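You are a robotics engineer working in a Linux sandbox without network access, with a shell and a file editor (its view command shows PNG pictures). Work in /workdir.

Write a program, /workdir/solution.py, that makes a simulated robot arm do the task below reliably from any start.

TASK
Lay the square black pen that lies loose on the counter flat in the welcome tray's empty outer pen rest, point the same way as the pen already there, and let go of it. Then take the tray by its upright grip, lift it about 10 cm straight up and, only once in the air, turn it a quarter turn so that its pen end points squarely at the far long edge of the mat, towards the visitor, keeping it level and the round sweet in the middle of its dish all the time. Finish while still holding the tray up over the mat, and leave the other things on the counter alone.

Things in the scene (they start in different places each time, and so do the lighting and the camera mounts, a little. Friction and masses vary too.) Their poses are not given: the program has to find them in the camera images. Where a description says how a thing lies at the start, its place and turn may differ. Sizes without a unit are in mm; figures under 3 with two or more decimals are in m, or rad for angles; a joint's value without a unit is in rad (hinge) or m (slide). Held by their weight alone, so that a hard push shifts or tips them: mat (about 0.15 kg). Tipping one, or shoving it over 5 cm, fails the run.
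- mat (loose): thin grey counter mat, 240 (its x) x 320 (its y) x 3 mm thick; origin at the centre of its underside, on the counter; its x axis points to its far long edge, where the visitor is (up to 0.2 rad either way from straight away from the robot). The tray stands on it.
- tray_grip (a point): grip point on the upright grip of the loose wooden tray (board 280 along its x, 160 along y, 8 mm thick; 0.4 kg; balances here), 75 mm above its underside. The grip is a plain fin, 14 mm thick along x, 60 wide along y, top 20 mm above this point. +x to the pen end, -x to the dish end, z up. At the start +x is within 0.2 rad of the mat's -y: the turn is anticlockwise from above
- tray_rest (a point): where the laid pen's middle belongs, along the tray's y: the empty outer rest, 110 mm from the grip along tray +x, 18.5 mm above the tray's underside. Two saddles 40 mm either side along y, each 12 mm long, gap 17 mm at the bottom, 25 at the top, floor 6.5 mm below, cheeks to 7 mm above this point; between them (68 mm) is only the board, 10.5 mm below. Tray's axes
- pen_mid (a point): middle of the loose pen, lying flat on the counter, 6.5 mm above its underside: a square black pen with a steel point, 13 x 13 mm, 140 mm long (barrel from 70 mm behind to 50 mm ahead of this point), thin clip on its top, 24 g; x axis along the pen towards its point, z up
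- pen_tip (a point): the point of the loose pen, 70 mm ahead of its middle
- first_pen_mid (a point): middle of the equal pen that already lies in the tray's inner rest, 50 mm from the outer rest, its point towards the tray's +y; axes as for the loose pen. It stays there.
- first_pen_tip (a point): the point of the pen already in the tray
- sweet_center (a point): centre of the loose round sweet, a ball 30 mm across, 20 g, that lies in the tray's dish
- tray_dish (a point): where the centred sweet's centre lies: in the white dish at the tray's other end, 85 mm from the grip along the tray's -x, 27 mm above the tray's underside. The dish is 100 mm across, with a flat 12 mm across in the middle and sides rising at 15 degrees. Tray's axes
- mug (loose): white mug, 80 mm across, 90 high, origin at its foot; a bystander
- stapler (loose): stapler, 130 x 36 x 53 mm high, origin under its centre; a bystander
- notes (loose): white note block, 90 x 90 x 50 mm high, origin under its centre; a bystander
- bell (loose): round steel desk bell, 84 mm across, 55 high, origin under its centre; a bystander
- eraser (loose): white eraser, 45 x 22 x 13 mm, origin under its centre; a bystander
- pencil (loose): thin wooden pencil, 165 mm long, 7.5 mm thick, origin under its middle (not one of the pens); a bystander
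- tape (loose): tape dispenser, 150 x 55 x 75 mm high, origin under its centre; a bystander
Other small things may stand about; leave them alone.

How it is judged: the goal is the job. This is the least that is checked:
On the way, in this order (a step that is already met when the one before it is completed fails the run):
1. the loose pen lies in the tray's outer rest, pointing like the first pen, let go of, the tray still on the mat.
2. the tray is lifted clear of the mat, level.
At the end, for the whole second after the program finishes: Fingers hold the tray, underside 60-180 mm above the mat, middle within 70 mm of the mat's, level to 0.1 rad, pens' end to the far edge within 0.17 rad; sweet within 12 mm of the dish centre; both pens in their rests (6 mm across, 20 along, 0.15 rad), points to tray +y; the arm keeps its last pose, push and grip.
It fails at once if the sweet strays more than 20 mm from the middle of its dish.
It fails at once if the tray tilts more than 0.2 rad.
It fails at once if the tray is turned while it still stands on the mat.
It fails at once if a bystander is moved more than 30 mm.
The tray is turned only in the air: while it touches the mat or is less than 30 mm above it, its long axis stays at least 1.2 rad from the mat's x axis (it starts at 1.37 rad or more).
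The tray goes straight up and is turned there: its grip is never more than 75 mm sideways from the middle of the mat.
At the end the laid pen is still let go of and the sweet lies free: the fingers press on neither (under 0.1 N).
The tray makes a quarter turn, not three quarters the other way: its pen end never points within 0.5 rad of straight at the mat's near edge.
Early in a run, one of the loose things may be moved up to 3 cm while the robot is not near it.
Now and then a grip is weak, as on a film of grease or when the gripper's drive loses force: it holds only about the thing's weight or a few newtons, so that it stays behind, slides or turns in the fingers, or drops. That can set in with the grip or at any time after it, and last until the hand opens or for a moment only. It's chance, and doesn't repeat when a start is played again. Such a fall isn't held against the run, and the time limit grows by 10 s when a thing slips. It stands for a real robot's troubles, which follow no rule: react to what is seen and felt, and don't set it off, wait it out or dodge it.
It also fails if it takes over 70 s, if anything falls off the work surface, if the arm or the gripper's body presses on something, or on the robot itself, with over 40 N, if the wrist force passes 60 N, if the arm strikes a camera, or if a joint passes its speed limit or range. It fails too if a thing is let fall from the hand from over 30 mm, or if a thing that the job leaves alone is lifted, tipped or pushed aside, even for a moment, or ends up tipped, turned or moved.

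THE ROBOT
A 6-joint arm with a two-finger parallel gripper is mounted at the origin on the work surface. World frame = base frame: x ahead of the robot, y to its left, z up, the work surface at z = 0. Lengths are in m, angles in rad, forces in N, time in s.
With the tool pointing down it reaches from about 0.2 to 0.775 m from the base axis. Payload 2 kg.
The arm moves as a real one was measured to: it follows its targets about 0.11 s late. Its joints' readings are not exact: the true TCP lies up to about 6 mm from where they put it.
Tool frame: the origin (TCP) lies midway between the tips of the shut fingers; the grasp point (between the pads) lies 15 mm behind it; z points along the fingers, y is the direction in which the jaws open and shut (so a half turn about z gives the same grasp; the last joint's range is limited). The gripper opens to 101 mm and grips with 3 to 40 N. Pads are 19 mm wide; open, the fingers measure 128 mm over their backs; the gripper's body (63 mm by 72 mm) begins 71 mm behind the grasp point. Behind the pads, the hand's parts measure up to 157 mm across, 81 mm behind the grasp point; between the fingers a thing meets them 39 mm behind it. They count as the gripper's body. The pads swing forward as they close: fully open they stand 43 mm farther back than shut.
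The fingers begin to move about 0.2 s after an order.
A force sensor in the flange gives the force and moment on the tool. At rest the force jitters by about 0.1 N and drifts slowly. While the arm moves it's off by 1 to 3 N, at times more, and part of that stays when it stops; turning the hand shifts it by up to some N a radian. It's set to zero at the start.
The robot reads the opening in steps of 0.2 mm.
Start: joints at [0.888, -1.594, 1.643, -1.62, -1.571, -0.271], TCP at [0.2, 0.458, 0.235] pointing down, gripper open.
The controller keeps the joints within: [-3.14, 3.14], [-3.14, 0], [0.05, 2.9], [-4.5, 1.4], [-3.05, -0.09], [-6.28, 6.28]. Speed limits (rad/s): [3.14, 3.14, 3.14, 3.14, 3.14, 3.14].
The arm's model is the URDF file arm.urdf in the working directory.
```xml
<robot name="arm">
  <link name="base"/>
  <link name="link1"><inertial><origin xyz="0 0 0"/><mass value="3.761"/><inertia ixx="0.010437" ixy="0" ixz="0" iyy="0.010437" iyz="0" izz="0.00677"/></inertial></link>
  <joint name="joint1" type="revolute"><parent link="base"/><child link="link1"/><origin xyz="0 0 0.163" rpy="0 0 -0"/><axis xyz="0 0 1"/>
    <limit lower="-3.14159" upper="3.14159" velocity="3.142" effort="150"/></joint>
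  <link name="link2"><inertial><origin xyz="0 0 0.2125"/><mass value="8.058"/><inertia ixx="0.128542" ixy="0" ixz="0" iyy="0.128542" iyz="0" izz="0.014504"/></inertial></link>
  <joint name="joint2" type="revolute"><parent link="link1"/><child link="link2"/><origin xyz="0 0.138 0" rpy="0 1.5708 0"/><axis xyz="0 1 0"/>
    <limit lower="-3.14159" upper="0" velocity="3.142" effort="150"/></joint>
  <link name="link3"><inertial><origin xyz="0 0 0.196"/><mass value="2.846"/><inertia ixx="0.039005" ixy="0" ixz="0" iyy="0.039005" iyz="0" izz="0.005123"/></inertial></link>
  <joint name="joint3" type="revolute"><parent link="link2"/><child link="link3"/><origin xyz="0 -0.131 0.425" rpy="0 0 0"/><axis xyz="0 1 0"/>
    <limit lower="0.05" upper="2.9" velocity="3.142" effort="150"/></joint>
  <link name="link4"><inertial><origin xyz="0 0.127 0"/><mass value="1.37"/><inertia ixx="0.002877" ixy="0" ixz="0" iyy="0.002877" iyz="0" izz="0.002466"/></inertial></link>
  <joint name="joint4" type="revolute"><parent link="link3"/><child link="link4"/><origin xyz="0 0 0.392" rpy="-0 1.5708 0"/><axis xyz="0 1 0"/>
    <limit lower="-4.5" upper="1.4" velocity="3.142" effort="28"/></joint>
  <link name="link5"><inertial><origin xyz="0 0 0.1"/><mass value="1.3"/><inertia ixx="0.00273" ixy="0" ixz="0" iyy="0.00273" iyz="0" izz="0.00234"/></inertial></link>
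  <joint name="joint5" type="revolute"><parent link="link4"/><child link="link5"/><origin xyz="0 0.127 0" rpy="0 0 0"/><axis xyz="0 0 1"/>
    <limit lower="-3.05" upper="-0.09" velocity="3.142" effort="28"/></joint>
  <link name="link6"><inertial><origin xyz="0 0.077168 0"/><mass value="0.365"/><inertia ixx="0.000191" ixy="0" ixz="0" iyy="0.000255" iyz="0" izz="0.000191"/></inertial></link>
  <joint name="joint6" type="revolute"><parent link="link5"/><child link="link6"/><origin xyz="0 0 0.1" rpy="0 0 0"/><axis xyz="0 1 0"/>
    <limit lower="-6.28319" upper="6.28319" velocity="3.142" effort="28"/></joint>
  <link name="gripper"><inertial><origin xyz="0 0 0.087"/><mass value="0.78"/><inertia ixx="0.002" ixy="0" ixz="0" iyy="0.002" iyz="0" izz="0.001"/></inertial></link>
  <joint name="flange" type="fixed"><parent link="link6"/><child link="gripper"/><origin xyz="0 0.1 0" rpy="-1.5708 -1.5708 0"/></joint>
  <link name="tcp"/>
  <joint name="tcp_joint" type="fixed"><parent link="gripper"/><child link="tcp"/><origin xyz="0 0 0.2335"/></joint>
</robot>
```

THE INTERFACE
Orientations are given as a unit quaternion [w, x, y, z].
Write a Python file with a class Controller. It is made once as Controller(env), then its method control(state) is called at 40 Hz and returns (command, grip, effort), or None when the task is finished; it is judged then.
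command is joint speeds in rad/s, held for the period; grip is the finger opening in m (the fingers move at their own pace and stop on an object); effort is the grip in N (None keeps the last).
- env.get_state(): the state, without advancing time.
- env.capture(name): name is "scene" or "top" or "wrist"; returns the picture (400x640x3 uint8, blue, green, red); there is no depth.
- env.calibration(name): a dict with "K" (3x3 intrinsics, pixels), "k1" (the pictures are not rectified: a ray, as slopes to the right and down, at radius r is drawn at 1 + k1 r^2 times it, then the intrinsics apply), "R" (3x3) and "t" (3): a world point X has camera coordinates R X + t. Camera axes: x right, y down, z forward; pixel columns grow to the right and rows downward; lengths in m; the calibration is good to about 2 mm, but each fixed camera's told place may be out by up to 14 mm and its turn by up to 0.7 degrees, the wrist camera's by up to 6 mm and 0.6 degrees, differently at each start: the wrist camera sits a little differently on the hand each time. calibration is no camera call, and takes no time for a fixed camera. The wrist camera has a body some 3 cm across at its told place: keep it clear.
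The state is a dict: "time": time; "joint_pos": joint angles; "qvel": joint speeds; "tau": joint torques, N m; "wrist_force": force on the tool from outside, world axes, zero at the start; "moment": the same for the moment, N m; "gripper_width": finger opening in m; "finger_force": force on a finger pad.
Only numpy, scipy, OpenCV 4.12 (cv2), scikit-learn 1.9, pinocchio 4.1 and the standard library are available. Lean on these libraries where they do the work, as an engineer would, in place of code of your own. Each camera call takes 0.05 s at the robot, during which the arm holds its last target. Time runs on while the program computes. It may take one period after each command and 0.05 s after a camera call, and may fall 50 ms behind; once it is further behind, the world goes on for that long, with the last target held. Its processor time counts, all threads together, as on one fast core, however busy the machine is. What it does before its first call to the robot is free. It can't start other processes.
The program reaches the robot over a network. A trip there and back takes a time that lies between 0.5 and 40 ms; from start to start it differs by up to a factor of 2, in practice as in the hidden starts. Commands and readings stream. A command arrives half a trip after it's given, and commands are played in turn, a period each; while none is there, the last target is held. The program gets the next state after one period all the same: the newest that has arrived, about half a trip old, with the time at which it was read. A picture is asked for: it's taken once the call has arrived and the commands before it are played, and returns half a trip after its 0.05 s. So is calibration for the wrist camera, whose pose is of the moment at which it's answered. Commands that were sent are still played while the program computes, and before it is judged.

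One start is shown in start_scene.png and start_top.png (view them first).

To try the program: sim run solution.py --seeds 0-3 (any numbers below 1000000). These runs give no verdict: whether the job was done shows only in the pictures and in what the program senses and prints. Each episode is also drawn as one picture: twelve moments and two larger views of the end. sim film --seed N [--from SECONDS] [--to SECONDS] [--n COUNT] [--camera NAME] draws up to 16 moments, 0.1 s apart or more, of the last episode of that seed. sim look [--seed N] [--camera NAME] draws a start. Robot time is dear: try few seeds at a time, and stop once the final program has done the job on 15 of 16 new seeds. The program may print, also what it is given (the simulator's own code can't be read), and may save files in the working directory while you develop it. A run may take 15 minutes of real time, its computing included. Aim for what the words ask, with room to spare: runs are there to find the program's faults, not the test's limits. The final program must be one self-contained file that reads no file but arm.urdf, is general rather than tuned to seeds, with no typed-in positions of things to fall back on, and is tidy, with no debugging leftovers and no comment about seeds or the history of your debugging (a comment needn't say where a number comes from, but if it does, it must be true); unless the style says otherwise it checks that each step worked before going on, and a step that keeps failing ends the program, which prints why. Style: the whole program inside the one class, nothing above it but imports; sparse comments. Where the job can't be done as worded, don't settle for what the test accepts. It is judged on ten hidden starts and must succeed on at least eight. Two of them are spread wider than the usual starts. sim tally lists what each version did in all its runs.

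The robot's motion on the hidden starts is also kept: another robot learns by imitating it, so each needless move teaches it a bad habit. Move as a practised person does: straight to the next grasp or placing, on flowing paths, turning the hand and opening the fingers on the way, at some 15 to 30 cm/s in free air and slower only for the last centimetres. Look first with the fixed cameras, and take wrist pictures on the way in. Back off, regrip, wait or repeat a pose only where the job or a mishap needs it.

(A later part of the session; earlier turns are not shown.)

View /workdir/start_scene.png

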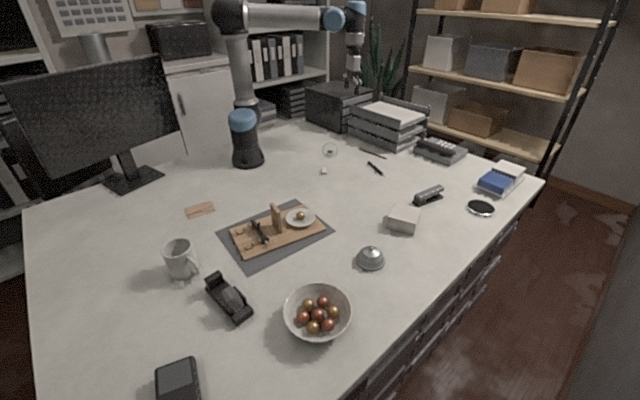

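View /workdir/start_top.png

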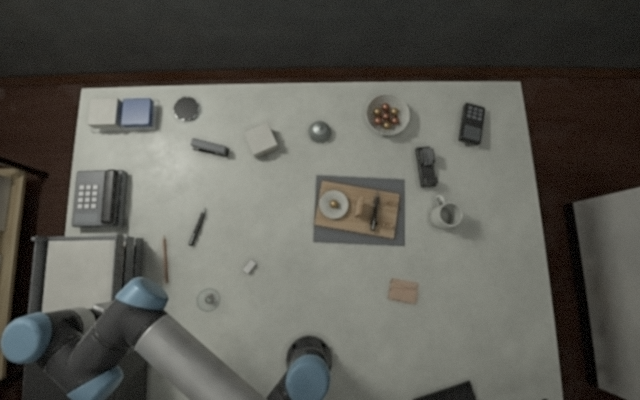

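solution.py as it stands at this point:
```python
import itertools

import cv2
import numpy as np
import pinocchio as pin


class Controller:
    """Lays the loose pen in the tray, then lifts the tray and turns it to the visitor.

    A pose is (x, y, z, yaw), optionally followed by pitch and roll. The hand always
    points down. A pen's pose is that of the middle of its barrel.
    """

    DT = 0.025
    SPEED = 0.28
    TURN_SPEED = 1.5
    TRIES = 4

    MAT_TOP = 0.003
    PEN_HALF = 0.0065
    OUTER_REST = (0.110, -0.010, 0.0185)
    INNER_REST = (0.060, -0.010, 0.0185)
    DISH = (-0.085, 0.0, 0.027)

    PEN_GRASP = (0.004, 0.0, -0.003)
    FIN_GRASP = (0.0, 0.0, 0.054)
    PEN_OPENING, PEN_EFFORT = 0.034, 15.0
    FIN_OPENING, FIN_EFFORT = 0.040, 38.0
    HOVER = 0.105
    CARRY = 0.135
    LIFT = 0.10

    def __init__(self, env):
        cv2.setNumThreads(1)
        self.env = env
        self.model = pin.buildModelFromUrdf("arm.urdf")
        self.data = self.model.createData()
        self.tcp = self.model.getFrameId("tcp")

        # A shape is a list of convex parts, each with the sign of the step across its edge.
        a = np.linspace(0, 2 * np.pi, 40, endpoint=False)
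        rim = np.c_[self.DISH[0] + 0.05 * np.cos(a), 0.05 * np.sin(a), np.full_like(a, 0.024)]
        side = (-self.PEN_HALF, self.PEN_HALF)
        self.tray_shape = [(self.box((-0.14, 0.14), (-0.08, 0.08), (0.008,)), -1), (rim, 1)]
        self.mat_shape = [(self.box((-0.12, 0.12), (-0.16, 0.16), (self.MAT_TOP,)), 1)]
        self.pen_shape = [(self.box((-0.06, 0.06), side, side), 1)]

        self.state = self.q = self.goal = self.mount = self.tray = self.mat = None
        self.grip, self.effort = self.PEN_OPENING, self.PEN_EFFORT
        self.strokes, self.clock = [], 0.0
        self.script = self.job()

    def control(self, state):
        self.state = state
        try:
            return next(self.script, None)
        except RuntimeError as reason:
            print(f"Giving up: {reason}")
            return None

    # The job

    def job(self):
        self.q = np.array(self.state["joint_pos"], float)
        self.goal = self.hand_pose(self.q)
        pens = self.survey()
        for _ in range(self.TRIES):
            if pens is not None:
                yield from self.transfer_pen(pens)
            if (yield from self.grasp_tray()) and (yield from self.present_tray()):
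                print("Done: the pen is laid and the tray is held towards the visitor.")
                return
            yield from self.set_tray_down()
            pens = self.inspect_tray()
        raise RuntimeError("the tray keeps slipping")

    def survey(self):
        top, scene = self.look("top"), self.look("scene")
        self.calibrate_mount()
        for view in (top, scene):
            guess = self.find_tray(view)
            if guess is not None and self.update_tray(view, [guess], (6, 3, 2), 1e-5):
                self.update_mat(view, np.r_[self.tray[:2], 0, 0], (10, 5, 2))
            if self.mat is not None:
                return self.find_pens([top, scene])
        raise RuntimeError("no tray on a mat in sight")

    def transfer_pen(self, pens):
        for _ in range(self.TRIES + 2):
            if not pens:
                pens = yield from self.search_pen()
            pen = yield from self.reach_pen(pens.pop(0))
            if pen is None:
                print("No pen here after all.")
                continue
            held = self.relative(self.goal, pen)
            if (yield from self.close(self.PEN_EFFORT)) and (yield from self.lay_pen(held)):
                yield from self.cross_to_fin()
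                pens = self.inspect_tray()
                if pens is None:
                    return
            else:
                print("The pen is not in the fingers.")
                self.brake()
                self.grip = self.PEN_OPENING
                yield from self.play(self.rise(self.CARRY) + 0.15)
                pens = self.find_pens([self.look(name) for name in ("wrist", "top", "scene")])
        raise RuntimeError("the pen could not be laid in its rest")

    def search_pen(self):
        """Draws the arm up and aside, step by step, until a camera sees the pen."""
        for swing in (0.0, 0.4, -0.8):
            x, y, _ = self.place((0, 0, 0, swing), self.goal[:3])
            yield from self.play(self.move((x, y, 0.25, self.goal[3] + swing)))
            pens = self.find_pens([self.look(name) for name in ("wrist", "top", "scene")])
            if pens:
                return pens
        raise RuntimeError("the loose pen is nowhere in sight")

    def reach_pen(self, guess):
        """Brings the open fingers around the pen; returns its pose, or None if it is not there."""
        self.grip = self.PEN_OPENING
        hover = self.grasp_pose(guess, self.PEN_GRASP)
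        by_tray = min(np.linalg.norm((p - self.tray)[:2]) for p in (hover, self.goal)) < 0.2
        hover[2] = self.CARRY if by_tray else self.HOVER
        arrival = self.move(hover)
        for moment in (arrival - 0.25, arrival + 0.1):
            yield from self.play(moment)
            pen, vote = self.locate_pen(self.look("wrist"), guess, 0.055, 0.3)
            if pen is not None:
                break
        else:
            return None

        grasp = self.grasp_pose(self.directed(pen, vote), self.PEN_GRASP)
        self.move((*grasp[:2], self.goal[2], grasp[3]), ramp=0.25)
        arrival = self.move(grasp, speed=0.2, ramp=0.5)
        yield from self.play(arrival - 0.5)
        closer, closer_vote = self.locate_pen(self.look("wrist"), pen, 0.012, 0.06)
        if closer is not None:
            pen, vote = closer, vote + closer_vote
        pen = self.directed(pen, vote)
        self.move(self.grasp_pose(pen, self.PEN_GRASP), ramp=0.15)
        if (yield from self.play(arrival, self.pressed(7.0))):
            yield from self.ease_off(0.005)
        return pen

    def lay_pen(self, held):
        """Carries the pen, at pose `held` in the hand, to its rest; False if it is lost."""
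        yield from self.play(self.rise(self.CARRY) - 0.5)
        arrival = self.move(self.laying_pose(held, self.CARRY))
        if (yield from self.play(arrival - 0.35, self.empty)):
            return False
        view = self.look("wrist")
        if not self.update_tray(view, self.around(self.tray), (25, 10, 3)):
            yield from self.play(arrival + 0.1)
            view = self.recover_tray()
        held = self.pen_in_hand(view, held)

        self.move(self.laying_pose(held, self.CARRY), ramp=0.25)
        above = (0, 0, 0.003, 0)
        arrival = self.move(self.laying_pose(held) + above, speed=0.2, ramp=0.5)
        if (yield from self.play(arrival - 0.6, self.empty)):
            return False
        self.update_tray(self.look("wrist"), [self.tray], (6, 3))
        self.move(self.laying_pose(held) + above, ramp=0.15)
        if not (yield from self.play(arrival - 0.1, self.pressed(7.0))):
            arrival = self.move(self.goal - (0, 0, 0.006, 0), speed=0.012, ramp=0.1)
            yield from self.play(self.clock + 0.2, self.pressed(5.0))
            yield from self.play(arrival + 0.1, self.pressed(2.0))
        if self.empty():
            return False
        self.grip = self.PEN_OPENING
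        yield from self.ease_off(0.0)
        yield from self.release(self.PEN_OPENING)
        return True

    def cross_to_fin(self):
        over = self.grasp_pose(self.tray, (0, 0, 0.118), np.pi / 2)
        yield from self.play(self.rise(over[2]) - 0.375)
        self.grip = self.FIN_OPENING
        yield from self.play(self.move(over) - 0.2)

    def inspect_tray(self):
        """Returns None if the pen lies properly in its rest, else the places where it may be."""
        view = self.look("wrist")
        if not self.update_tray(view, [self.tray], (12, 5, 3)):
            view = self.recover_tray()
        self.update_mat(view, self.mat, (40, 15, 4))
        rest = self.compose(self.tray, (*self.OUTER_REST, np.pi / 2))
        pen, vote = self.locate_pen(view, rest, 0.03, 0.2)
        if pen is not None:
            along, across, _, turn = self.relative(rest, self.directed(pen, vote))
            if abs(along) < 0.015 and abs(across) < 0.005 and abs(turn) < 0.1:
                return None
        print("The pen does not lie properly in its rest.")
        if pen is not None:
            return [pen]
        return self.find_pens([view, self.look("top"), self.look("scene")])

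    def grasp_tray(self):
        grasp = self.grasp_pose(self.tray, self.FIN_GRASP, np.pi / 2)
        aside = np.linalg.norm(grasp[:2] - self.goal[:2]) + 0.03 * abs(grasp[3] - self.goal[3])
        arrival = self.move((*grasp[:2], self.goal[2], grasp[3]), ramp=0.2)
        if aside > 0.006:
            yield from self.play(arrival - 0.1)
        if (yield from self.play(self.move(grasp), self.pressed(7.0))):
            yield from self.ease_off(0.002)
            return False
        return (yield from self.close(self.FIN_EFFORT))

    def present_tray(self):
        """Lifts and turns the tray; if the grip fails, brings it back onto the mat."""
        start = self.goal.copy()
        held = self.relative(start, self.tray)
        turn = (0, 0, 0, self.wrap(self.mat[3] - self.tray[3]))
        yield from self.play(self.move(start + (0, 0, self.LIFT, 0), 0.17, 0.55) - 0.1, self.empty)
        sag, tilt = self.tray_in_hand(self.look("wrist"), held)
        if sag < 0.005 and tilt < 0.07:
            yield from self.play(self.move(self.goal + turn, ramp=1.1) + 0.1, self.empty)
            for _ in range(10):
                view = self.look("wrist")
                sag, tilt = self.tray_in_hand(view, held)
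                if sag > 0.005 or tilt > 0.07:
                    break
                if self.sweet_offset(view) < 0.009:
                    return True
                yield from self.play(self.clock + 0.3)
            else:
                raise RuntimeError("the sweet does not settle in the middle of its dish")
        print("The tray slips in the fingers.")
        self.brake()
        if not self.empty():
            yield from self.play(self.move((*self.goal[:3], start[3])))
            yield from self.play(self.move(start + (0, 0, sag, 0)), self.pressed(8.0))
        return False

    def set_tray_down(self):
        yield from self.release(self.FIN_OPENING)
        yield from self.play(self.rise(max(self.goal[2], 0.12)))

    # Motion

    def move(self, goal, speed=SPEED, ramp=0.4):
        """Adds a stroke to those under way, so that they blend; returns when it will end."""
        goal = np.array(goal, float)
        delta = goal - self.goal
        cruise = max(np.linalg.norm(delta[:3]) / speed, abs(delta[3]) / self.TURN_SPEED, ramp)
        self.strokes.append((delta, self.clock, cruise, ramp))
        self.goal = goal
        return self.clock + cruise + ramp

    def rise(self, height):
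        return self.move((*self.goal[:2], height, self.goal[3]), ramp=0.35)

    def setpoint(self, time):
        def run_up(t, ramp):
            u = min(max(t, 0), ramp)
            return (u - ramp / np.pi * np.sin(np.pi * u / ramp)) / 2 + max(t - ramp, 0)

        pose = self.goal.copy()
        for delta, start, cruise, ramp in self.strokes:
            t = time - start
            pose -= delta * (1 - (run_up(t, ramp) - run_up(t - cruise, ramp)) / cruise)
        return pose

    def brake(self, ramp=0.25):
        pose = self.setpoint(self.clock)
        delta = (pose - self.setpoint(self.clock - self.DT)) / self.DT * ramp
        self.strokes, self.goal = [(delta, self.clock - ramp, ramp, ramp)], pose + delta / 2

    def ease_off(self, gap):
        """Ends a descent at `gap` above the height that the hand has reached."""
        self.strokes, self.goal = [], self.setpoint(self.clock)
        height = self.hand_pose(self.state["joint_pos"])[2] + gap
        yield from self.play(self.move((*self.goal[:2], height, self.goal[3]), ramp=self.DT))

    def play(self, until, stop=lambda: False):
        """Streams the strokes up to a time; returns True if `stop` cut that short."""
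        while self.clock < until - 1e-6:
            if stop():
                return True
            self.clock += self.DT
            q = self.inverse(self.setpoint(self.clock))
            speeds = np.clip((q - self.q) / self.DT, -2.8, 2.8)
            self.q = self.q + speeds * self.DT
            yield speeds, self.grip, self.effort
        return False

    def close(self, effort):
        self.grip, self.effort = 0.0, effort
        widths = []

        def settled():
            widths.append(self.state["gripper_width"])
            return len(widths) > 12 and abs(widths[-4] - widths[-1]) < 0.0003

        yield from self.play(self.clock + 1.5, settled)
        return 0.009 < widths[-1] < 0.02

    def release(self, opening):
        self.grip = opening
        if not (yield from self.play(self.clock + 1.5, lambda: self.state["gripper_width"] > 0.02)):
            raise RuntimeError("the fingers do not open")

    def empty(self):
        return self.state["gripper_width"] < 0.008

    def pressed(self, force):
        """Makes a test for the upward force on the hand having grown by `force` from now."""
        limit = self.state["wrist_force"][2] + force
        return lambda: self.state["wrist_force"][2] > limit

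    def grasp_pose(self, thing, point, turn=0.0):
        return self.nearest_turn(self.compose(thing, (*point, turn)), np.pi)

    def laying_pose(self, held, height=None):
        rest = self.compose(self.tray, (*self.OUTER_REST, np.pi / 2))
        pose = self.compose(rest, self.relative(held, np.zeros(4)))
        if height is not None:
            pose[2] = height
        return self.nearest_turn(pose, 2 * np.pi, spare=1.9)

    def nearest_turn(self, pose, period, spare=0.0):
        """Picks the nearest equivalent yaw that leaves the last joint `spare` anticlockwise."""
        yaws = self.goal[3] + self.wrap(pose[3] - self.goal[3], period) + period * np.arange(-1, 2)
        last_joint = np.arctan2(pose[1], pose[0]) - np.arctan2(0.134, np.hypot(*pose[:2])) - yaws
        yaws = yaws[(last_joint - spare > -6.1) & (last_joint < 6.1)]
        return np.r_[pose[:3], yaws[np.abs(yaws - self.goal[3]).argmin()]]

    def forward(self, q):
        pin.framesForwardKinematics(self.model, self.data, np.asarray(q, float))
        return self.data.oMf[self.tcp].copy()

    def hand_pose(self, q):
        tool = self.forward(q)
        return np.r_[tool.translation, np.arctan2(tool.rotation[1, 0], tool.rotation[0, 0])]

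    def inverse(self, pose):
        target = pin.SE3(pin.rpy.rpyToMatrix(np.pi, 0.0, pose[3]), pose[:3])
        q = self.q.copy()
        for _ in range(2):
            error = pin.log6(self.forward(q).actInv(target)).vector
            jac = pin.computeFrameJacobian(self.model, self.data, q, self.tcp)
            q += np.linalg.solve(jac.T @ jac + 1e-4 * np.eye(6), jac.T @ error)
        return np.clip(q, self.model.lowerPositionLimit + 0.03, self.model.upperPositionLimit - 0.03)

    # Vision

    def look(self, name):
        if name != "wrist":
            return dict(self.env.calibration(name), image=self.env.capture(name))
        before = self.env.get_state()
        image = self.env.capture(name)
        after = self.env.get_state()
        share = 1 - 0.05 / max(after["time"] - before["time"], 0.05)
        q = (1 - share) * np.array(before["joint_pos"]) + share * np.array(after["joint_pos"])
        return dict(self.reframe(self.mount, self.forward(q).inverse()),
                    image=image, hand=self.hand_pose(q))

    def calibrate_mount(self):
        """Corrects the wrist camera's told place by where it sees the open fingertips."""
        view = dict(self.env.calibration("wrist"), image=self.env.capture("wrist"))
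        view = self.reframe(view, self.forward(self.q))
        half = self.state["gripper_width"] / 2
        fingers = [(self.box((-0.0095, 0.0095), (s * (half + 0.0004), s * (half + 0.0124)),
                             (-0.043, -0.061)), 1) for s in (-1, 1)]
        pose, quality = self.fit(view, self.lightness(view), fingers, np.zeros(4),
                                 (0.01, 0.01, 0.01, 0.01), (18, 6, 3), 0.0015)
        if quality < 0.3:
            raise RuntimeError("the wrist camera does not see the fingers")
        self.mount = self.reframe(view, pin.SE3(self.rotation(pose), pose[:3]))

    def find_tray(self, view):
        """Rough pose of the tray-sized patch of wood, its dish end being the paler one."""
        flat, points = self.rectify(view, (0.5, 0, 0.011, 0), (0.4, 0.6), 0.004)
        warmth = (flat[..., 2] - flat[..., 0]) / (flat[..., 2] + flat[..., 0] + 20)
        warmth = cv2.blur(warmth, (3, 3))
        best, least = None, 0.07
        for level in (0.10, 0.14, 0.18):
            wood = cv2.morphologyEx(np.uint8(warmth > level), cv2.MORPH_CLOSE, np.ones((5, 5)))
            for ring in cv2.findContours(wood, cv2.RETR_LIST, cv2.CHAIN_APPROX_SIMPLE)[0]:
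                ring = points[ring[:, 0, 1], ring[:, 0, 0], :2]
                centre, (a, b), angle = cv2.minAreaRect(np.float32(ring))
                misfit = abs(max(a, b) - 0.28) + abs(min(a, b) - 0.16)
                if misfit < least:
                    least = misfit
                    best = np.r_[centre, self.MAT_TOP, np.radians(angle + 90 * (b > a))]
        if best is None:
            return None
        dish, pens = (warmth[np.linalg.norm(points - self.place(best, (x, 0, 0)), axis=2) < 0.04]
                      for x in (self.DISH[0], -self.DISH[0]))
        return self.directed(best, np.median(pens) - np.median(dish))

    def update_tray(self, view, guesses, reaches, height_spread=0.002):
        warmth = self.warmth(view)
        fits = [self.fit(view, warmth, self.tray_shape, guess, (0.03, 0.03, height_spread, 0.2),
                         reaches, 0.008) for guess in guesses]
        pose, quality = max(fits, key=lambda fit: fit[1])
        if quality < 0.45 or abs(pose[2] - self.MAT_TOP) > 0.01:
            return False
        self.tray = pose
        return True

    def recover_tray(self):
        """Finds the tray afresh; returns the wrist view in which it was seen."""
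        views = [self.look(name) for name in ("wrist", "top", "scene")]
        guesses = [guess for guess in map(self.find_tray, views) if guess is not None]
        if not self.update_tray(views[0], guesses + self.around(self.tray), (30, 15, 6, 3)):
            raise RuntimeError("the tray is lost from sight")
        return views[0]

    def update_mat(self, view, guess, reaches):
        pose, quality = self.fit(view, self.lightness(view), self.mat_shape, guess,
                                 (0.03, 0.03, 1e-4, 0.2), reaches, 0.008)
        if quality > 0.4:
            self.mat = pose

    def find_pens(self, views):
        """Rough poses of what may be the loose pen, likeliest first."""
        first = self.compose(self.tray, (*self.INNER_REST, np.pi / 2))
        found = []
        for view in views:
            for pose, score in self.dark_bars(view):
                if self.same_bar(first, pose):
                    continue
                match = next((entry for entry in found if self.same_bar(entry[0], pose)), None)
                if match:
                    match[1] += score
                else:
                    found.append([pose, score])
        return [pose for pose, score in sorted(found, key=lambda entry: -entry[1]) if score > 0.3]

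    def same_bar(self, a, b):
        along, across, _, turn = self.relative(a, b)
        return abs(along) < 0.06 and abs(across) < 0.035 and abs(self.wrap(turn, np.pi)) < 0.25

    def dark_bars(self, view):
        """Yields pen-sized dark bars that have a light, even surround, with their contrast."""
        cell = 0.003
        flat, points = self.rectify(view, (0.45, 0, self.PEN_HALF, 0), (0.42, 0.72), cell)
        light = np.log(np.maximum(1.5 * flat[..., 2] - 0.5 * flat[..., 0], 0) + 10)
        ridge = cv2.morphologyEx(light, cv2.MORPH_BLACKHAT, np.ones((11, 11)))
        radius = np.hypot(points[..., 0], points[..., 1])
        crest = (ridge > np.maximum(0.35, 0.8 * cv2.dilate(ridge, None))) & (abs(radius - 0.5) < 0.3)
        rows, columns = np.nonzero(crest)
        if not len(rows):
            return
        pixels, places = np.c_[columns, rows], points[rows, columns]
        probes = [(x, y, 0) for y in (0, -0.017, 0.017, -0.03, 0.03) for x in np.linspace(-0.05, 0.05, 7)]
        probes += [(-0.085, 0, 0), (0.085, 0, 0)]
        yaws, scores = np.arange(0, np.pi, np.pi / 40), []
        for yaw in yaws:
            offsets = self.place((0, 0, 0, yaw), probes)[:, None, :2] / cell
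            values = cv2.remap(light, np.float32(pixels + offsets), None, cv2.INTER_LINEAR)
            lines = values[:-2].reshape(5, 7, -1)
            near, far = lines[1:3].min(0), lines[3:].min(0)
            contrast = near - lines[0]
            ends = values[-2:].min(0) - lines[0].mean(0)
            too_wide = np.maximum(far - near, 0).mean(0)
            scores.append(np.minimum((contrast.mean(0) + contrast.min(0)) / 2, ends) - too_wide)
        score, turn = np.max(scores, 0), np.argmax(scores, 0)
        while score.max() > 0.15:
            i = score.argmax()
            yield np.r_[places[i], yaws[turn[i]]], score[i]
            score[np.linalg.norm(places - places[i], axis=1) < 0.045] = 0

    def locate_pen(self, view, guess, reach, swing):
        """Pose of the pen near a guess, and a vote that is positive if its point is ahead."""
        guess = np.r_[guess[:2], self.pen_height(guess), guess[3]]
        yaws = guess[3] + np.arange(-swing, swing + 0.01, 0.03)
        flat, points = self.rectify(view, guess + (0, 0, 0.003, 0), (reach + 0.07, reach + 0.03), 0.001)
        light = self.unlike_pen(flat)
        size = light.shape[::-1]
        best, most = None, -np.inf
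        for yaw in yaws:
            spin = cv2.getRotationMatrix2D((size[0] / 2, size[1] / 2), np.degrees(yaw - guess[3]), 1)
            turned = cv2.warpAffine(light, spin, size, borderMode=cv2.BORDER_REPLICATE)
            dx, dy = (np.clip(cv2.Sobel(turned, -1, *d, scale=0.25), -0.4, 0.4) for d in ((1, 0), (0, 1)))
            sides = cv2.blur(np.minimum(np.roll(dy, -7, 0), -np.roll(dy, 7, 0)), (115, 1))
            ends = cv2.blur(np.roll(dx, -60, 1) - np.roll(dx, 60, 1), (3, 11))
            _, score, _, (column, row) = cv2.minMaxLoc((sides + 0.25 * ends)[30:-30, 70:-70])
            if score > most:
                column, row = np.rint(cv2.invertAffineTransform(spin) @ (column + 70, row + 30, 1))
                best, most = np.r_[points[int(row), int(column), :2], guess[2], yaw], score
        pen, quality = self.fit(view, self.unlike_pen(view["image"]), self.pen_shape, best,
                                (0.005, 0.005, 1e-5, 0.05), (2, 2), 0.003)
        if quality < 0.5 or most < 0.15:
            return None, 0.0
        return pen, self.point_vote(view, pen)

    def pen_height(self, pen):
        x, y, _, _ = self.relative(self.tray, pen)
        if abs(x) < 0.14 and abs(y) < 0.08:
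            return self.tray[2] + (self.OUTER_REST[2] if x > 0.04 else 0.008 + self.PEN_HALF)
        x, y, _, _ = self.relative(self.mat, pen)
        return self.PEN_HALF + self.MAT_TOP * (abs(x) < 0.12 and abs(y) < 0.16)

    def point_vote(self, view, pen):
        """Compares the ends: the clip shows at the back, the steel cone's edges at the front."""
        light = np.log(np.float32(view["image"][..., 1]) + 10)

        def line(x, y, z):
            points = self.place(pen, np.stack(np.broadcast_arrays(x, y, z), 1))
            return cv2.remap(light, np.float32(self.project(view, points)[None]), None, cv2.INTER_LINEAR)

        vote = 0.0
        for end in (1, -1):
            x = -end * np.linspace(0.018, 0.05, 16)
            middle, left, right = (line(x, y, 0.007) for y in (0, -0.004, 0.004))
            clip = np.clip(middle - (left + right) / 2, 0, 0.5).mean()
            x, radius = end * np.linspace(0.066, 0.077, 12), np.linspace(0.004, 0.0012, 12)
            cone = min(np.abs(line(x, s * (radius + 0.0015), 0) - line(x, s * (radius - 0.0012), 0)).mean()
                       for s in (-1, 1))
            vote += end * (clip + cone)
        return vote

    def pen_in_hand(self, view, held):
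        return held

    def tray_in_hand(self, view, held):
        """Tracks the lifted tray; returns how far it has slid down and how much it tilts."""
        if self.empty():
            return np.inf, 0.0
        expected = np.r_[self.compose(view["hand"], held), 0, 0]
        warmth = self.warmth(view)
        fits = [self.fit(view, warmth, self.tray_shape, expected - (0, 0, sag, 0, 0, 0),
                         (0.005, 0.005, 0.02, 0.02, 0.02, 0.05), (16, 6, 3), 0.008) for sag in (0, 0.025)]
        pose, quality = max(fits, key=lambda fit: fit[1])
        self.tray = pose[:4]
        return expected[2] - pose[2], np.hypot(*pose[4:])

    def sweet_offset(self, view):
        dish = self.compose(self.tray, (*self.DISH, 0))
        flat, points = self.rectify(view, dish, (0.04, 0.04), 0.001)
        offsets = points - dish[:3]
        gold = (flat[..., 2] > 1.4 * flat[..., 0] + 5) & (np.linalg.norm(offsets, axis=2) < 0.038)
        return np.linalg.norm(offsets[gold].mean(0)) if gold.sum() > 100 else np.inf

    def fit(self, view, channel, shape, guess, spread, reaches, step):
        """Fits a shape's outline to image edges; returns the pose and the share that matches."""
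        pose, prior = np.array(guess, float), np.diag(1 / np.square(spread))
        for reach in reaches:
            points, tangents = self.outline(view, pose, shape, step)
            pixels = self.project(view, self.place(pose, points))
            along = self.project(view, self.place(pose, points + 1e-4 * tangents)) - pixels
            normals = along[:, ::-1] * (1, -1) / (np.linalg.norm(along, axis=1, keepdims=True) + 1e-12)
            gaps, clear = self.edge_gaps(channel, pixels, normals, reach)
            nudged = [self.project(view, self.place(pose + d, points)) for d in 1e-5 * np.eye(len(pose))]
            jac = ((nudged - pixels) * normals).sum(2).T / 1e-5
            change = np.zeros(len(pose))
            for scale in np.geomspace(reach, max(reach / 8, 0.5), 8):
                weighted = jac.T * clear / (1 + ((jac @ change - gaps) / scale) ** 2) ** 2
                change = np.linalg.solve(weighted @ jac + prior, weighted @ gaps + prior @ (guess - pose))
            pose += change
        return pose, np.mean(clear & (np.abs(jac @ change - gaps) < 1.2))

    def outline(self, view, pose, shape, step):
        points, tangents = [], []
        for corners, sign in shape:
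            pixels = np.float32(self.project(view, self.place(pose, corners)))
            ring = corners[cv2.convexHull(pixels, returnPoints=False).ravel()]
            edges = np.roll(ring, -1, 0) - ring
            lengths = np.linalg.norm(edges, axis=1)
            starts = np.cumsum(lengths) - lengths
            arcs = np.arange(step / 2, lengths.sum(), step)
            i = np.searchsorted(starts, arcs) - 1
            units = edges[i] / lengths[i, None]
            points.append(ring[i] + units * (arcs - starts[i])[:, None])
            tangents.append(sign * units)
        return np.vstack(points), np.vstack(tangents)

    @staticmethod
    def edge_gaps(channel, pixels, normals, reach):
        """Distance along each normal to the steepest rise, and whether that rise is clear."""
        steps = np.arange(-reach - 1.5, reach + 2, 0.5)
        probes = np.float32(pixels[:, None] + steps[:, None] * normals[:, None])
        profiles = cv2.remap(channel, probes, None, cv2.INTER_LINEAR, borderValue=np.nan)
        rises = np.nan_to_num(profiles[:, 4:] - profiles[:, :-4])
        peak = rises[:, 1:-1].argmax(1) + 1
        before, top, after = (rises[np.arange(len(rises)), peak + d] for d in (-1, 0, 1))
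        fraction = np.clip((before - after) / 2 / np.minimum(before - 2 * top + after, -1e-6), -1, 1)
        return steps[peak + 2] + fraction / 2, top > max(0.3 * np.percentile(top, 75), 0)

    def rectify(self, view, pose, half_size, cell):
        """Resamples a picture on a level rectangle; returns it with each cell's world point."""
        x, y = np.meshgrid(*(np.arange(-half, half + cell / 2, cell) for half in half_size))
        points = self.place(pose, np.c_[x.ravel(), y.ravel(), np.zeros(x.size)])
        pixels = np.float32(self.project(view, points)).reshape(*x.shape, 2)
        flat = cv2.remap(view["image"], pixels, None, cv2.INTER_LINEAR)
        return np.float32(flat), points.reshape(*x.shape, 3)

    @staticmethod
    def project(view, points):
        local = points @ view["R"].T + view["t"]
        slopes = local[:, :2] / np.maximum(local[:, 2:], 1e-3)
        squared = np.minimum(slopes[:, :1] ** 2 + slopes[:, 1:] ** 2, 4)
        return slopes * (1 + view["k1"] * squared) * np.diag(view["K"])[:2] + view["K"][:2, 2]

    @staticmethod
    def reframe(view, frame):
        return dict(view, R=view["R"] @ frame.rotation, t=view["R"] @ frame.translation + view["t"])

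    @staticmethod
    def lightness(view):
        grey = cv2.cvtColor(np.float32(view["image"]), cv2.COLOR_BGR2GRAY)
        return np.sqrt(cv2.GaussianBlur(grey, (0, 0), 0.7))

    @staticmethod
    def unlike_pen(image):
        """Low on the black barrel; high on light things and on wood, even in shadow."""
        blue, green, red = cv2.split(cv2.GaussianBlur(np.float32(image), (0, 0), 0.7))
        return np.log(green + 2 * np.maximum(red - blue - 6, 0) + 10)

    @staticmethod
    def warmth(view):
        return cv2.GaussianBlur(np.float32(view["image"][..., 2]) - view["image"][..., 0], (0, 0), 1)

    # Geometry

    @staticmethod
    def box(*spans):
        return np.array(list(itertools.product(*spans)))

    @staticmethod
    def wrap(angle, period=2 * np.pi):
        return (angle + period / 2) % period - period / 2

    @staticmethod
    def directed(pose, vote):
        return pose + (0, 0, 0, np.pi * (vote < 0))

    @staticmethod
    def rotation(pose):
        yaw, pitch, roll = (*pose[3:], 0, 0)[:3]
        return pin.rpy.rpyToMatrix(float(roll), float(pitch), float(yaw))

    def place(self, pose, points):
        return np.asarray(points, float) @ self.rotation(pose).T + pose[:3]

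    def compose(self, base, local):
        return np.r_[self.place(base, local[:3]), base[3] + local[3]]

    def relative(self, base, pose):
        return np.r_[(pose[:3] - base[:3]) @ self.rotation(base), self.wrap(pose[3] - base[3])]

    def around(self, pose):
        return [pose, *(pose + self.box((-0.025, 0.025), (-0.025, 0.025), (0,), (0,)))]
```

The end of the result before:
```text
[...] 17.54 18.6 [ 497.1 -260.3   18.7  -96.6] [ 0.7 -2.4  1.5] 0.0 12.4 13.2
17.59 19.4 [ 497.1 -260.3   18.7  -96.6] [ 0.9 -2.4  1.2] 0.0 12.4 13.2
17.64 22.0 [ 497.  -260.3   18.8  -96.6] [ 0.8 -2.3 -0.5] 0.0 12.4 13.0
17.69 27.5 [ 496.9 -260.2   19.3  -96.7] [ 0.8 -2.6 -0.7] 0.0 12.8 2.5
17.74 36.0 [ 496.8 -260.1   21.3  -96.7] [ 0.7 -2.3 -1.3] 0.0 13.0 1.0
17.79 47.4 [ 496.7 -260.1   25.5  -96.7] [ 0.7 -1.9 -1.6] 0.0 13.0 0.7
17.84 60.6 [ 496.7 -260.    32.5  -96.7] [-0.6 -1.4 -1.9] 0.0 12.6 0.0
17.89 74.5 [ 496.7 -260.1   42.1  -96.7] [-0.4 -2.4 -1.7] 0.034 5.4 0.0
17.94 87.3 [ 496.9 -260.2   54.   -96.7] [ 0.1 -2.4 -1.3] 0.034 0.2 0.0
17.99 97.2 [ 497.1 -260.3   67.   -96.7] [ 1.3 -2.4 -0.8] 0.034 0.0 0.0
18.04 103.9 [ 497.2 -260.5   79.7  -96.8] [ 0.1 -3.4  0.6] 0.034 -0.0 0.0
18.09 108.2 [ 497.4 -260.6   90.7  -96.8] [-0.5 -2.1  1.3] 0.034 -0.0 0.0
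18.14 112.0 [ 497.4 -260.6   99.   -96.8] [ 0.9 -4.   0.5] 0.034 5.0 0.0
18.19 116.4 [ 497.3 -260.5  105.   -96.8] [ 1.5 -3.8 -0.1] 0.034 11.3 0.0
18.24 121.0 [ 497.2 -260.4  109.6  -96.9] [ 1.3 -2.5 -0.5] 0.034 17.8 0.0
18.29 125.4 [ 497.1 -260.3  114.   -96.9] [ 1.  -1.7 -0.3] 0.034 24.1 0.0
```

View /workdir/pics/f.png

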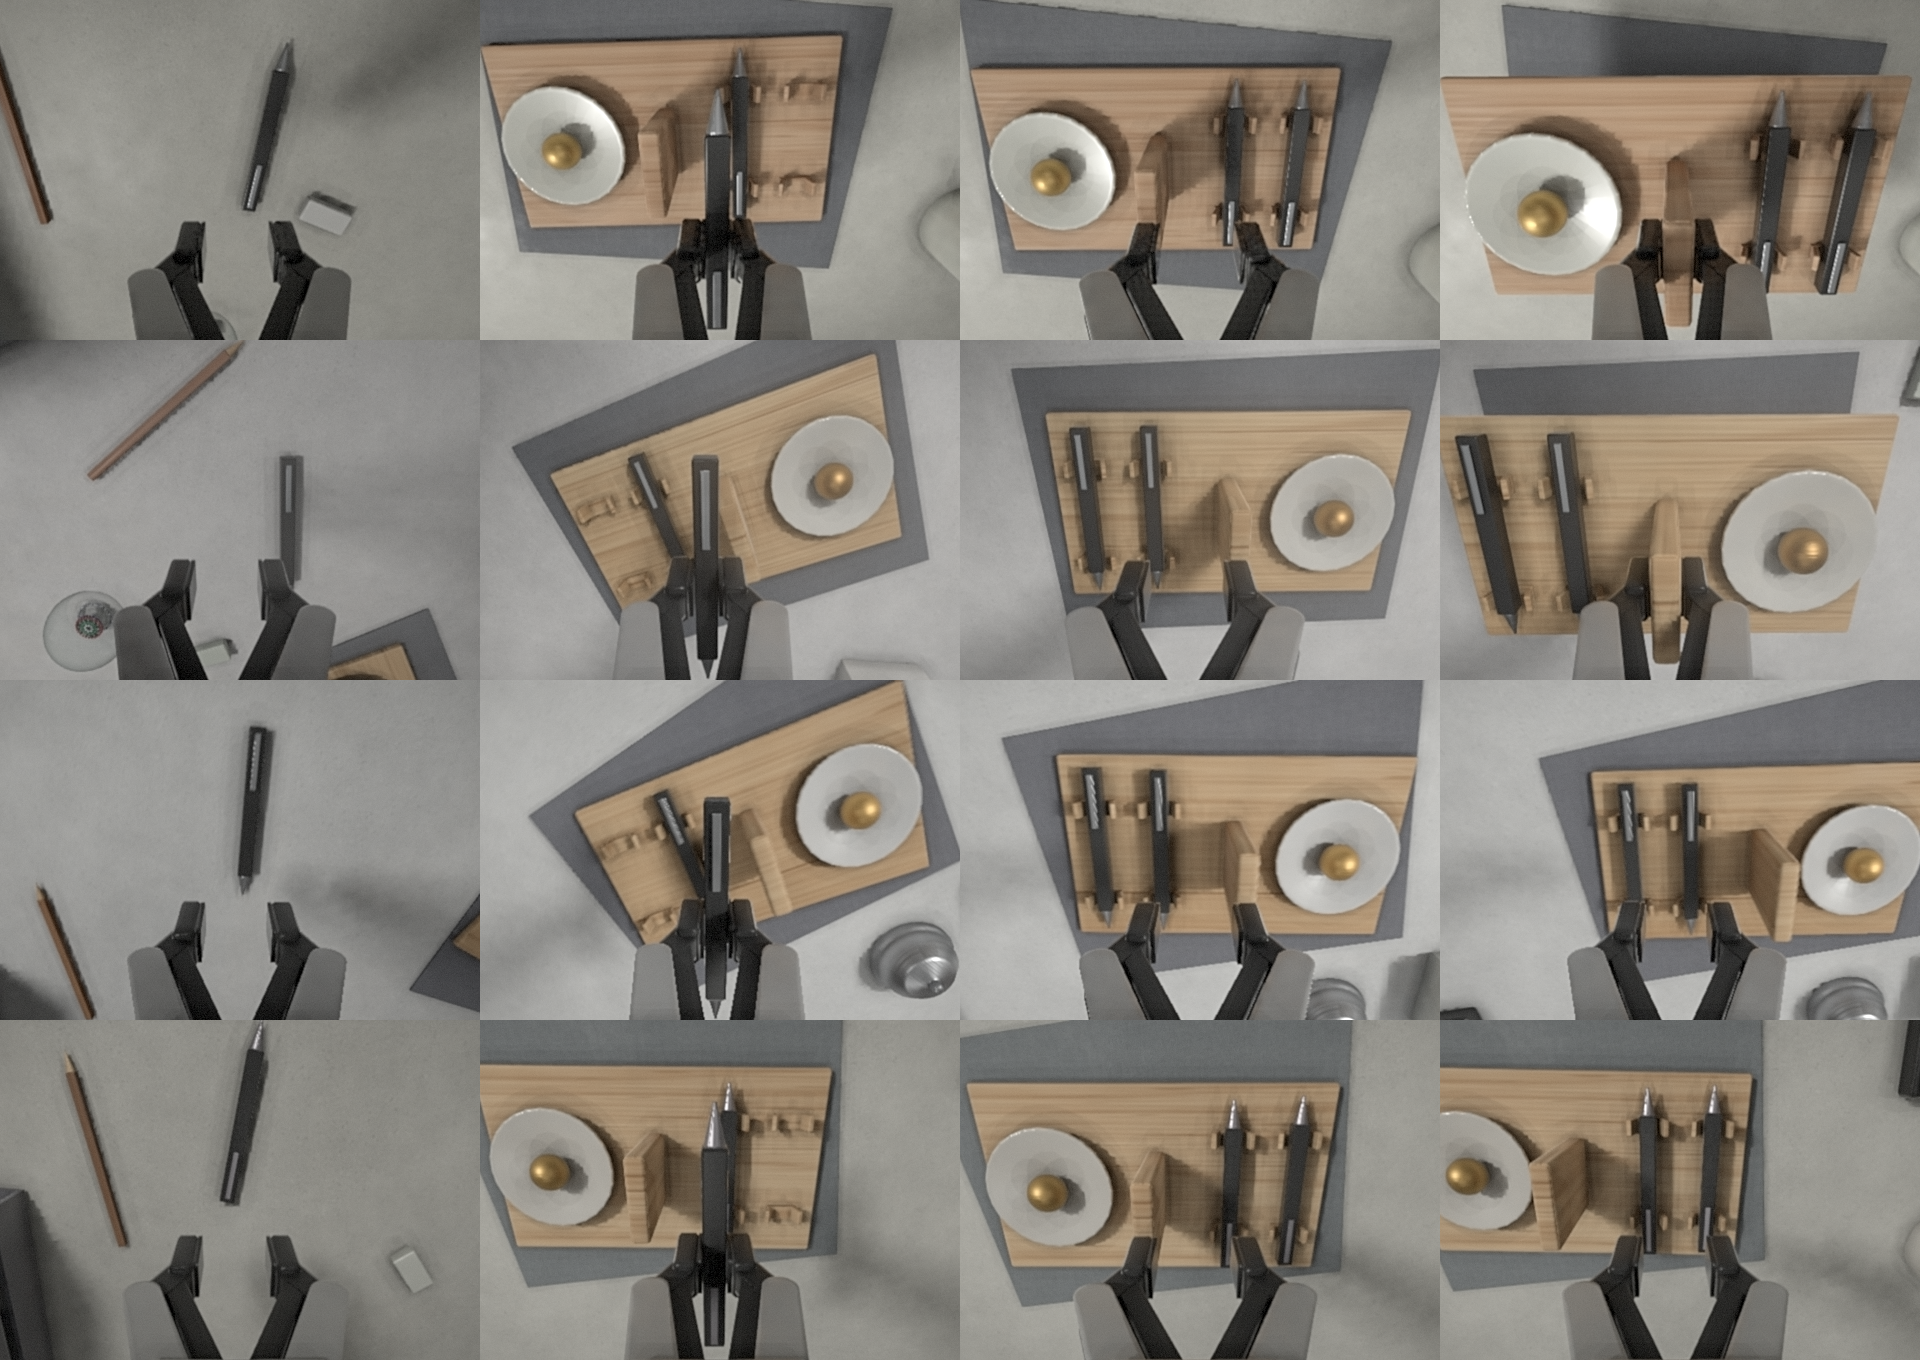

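```bash
cd /workdir; cat > ed.py <<'E'
import re
def sub(s,name,new):
    m=re.search(r'    def %s\(.*?(?=\n    (def |@static|# [A-Z]))'%name,s,re.S); assert m,name
    return s[:m.start()]+new.strip('\n')+'\n'+s[m.end():]
def rep(s,a,b):
    assert s.count(a)==1,a
    return s.replace(a,b)
E
python - <<'E'
from ed import *
s=open('solution.py').read()
s=sub(s,'locate_pen','''
    def locate_pen(self, view, guess, reach, swing):
        """Pose of the loose pen near a guess, and a vote that is positive if its point is ahead."""
        guess = np.r_[guess[:2], self.pen_height(guess), guess[3]]
        flat, points = self.rectify(view, guess, (reach + 0.07, reach + 0.03), 0.001)
        light = self.unlike_pen(flat)
        size = light.shape[::-1]
        first = self.rest_pose(self.INNER_REST)
        taken = (np.abs((points - first[:3]) @ self.rotation(first))[..., :2] < (0.07, 0.008)).all(2)

        eye = self.relative(guess, np.r_[-view["R"].T @ view["t"], 0])[:3]
        silhouette = eye + (self.barrel - eye) * eye[2] / (eye[2] - self.barrel[:, 2:])
        (back, right, _), (front, left, _) = np.int32(np.rint(1000 * np.sort(silhouette, 0)[[0, -1]]))

        pen, most = None, 0.3
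        for turn in np.arange(-swing, swing + 0.01, 0.02):
            spin = cv2.getRotationMatrix2D((size[0] / 2, size[1] / 2), np.degrees(turn), 1)
            turned = cv2.warpAffine(light, spin, size, borderMode=cv2.BORDER_REPLICATE)
            dx, dy = (np.tanh(cv2.Sobel(turned, -1, *order)) for order in ((1, 0), (0, 1)))
            sides = cv2.blur(np.minimum(np.roll(dy, -left, 0), -np.roll(dy, -right, 0)), (115, 1))
            ends = cv2.blur(np.roll(dx, -front, 1) - np.roll(dx, -back, 1), (3, 11))
            scores = 0.6 * sides + 0.2 * ends - cv2.warpAffine(np.float32(taken), spin, size)
            _, score, _, (column, row) = cv2.minMaxLoc(scores[30:-30, 70:-70])
            if score > most:
                column, row = np.int32(np.rint(cv2.invertAffineTransform(spin) @ (column + 70, row + 30, 1)))
                pen, most = np.r_[points[row, column], guess[3] + turn], score
        self.lq = most
        return pen, 0.0 if pen is None else self.point_vote(view, pen)
''')
s=rep(s,"        self.pen_shape = [(self.box((-0.06, 0.06), side, side), 1)]","        self.barrel = self.box((-0.06, 0.06), side, side)")
s=s.replace("self.compose(self.tray, (*self.OUTER_REST, np.pi / 2))","self.rest_pose(self.OUTER_REST)").replace("self.compose(self.tray, (*self.INNER_REST, np.pi / 2))","self.rest_pose(self.INNER_REST)")
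s=rep(s,"    def laying_pose(",'''    def rest_pose(self, rest):
        return self.compose(self.tray, (*rest, np.pi / 2))

    def laying_pose(''')
s=sub(s,'pen_in_hand','''
    def pen_in_hand(self, view, held):
        """How far the held pen has slid and whether it is level, from the end below the camera."""
        across, along = np.linspace(-0.005, 0.005, 5), np.linspace(0.025, 0.057, 8)
        edge = np.array([(0.06, y, self.PEN_HALF, 1, 0, 0) for y in across]
                        + [(x, s * self.PEN_HALF, self.PEN_HALF, 0, s, 0) for s in (-1, 1) for x in along])
        probes = np.vstack([edge[:, :3] + gap * edge[:, 3:] for gap in (0.0006, -0.001)])
        slides, pitches = np.arange(-0.03, 0.0305, 0.001), np.arange(-0.6, 0.61, 0.06)
        turned = np.array([self.place((*held[:3], 0, pitch), probes) for pitch in pitches])
        shifts = self.box(slides, (-0.0005, 0, 0.0005), (0,))
        points = self.place(view["hand"], (turned + shifts[:, None, None]).reshape(-1, 3))
        pixels = np.float32(self.project(view, points)).reshape(-1, len(probes), 2)
        values = cv2.remap(self.unlike_pen(view["image"]), pixels, None, cv2.INTER_LINEAR)
        scores = np.tanh(2 * (values[:, :len(edge)] - values[:, len(edge):])).mean(1)
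        shift, pitch = divmod(scores.argmax(), len(pitches))
        self.dbg = (scores.max(), pitches[pitch])
        if scores.max() < 0.45 or abs(pitches[pitch]) > 0.2:
            return 0.0, False
        return shifts[shift, 0], True
''')
open('solution.py','w').write(s)
E
cat > t5.py <<'E'
from solution import *
import pickle,glob,time,sys
np.set_printoptions(precision=1,suppress=True,linewidth=150)
for n in sys.argv[1:]:
    D=pickle.load(open(f'd/{n}.pkl','rb'));c=Controller(None);print(n)
    P=D['pics'];c.update_tray(P[0],[c.find_tray(P[0])],(6,3,2),1e-5);c.mat=D['mat'];cands=c.find_pens(P[:2])
    W=[p for p in P if p['name']=='wrist'];k=[i for i,p in enumerate(W) if 'held' in p][0]
    c.update_tray(W[k],c.around(c.tray),(25,10,3))
    def loc(tag,v,g,*a):
        t=time.process_time();r=c.locate_pen(v,g,*a);print('  ',tag,None if r[0] is None else r[0]*1e3,'vote %.2f score %.2f t %.3f'%(r[1],c.lq,time.process_time()-t))
    for v in W[:k]: loc('table',v,cands[0],.055,.3)
    loc('laid',W[k+2],c.rest_pose(c.OUTER_REST),.03,.2);print('     rest',c.rest_pose(c.OUTER_REST)*1e3)
    loc('NEG empty',W[k],c.rest_pose(c.OUTER_REST),.055,.3)
    for v in (W[0],W[k+2]):
      for g in cands[1:]+c.find_pens([v])[1:]:
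        r=c.locate_pen(v,g,.055,.3)
        if r[0] is not None: loc('NEG',v,g,.055,.3)
    for v in W[k:k+3]:
        t=time.process_time();print('   hand',c.pen_in_hand(v,W[k]['held']),np.round(c.dbg,2).tolist(),round(time.process_time()-t,3))
    L=D['log']
    for i in range(1,len(L)):
        if L[i][3]>0 and L[i-1][3]==0 and L[i][2][2]<.03: print('   contact z %.1f'%(L[i][2][2]*1e3),L[i][0]['wrist_force'][2]-L[i-8][0]['wrist_force'][2])
for f in sorted(glob.glob('d/m_*')):
    D=pickle.load(open(f,'rb'));P=D['pics']
    class Env:
        def calibration(s,n): return {k:V[n][k] for k in ('K','k1','R','t')}
        def capture(s,n): return V[n]['image']
    V=dict(top=D['top'],scene=D['scene'],wrist=P[0]);c=Controller(Env());c.state=P[0]['a'];c.q=c.state['joint_pos'];p=c.survey();print(f)
    for v in P[2:7]:
        w=dict(c.reframe(c.mount,c.forward(v['a']['joint_pos']).inverse()),image=v['image']);loc('table',w,p[0],.055,.3)
        for g in p[1:]+c.find_pens([w])[1:]:
            if c.locate_pen(w,g,.055,.3)[0] is not None: loc('   NEG',w,g,.055,.3)
E
OMP_NUM_THREADS=1 python t5.py e0_0 e1_0 e2_0 e3_0
```

```text
e0_0
   table [ 413.1  257.1    6.5 2906. ] vote -0.59 score 0.74 t 0.031
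   table [ 411.2  257.5    6.5 2886. ] vote -0.59 score 0.65 t 0.029
   laid [ 512.8 -294.7   21.9 6177.7] vote 0.55 score 0.60 t 0.014
     rest [ 509.8 -294.3   21.9 6177.7]
   NEG empty None vote 0.00 score 0.30 t 0.028
   NEG [ 413.1  257.1    6.5 2906. ] vote -0.58 score 0.74 t 0.029
   hand (0.0, False) [0.79, 0.42] 0.022
   hand (0.0, False) [0.87, 0.36] 0.018
   hand (0.0, False) [0.15, -0.54] 0.019
   contact z 19.1 10.3449457664463
e1_0
   table [ 419.1  362.8    6.5 1296.6] vote -0.51 score 0.41 t 0.031
   table [ 416.8  362.4    6.5 1276.6] vote -0.53 score 0.50 t 0.027
   table [ 417.2  363.4    6.5 1296.6] vote -0.57 score 0.59 t 0.026
   laid [ 440.8  -68.8   21.7 6401.7] vote 0.55 score 0.73 t 0.013
     rest [ 440.7  -67.8   21.7 6421.7]
   NEG empty [ 406.3 -103.9   21.7 6421.7] vote 0.02 score 0.31 t 0.027
   NEG [443.  -72.5   9.5 138.5] vote 0.61 score 0.56 t 0.030
   hand (np.float64(0.0020000000000000295), True) [0.85, 0.06] 0.017
   hand (np.float64(0.0020000000000000295), True) [0.88, 0.06] 0.017
   hand (0.0, False) [0.08, -0.18] 0.018
   contact z 16.2 16.79225904477678
e2_0
   table [614.5 327.7   6.5 118.5] vote -0.49 score 0.73 t 0.028
   table [613.4 328.6   6.5 118.5] vote -0.52 score 0.62 t 0.027
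   laid [ 498.  -147.9   22.7 5948.4] vote 0.61 score 0.73 t 0.013
     rest [ 500.2 -150.8   22.7 5948.4]
   NEG empty None vote 0.00 score 0.30 t 0.026
   hand (np.float64(0.0020000000000000295), True) [0.9, 0.12] 0.016
   hand (0.0, False) [0.96, 0.24] 0.016
   hand (0.0, False) [0.05, -0.18] 0.016
   contact z 18.3 2.9686233582094577
   contact z 19.4 8.125398480487753
   contact z 19.4 11.325036743073358
   contact z 19.3 10.041781339070825
   contact z 19.4 10.74072256219492
e3_0
   table [ 479.7  380.6    6.5 3023.1] vote -0.73 score 0.68 t 0.028
   table [ 479.8  381.6    6.5 3003.1] vote -0.86 score 0.57 t 0.027
   laid [ 495.  -259.6   21.5 6176.7] vote 0.70 score 0.68 t 0.013
     rest [ 493.  -259.4   21.5 6176.7]
   NEG empty [ 480.3 -218.8   21.5 6196.7] vote -0.04 score 0.33 t 0.026
   NEG [ 480.   380.3    6.5 3043.1] vote -0.31 score 0.70 t 0.028
   NEG [ 188.4  681.4    6.5 3144.5] vote -0.04 score 0.40 t 0.026
   hand (0.0, False) [0.67, 0.24] 0.012
   hand (np.float64(0.0010000000000000286), True) [0.94, 0.06] 0.012
   hand (0.0, False) [0.15, -0.6] 0.012
   contact z 18.4 2.95457410610162
   contact z 18.7 8.048981911940734
   contact z 18.7 6.155747071725027
   contact z 18.7 8.99051790652575
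d/m_460.pkl
   table [ 471.7  315.2    6.5 1885. ] vote -0.72 score 0.63 t 0.027
   table [ 469.5  315.6    6.5 1865. ] vote -0.58 score 0.67 t 0.027
      NEG [ 688.2  363.9    6.5 1532.3] vote 1.29 score 0.41 t 0.027
   table [ 470.7  314.9    6.5 1865. ] vote -0.61 score 0.74 t 0.027
      NEG [ 689.2  364.9    6.5 1532.3] vote 0.91 score 0.56 t 0.026
   table [ 470.1  313.7    6.5 1865. ] vote -0.61 score 0.75 t 0.026
   table [ 469.8  314.6    6.5 1865. ] vote -0.64 score 0.79 t 0.026
d/m_481.pkl
   table [ 489.9  433.8    6.5 1669.3] vote -0.54 score 0.70 t 0.028
   table [ 488.9  433.7    6.5 1669.3] vote -0.57 score 0.74 t 0.026
   table [ 489.   432.7    6.5 1669.3] vote -0.59 score 0.79 t 0.027
   table [ 488.9  433.7    6.5 1669.3] vote -0.58 score 0.80 t 0.027
   table [ 488.9  433.7    6.5 1669.3] vote -0.63 score 0.80 t 0.028
d/m_586.pkl
   table [ 594.3  174.5    6.5 3043.1] vote -0.45 score 0.61 t 0.026
      NEG [546.   23.    9.5 -80. ] vote -0.10 score 0.51 t 0.026
   table [ 593.3  174.6    6.5 3043.1] vote -0.56 score 0.87 t 0.026
      NEG [536.   24.    9.5 -80. ] vote -0.14 score 0.45 t 0.026
   table [ 592.3  174.7    6.5 3043.1] vote -0.50 score 0.75 t 0.026
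      NEG [525.   24.    9.5 -60. ] vote -0.13 score 0.39 t 0.026
   table [ 592.3  174.7    6.5 3043.1] vote -0.62 score 0.80 t 0.026
      NEG [547.   23.    9.5 -80. ] vote -0.21 score 0.48 t 0.027
   table [ 592.3  174.7    6.5 3043.1] vote -0.65 score 0.78 t 0.027
      NEG [547.   24.    9.5 -60. ] vote -0.24 score 0.51 t 0.028
      NEG [497.4 204.2   6.5 258.5] vote -0.25 score 0.41 t 0.025
d/m_640.pkl
   table [647.7 279.    6.5 589.8] vote -0.18 score 0.82 t 0.027
   table [645.3 281.    6.5 589.8] vote -0.60 score 0.84 t 0.027
   table [644.4 280.5   6.5 589.8] vote -0.57 score 0.77 t 0.026
   table [643.9 281.4   6.5 589.8] vote -0.59 score 0.73 t 0.027
   table [643.9 281.4   6.5 589.8] vote -0.70 score 0.77 t 0.027
```

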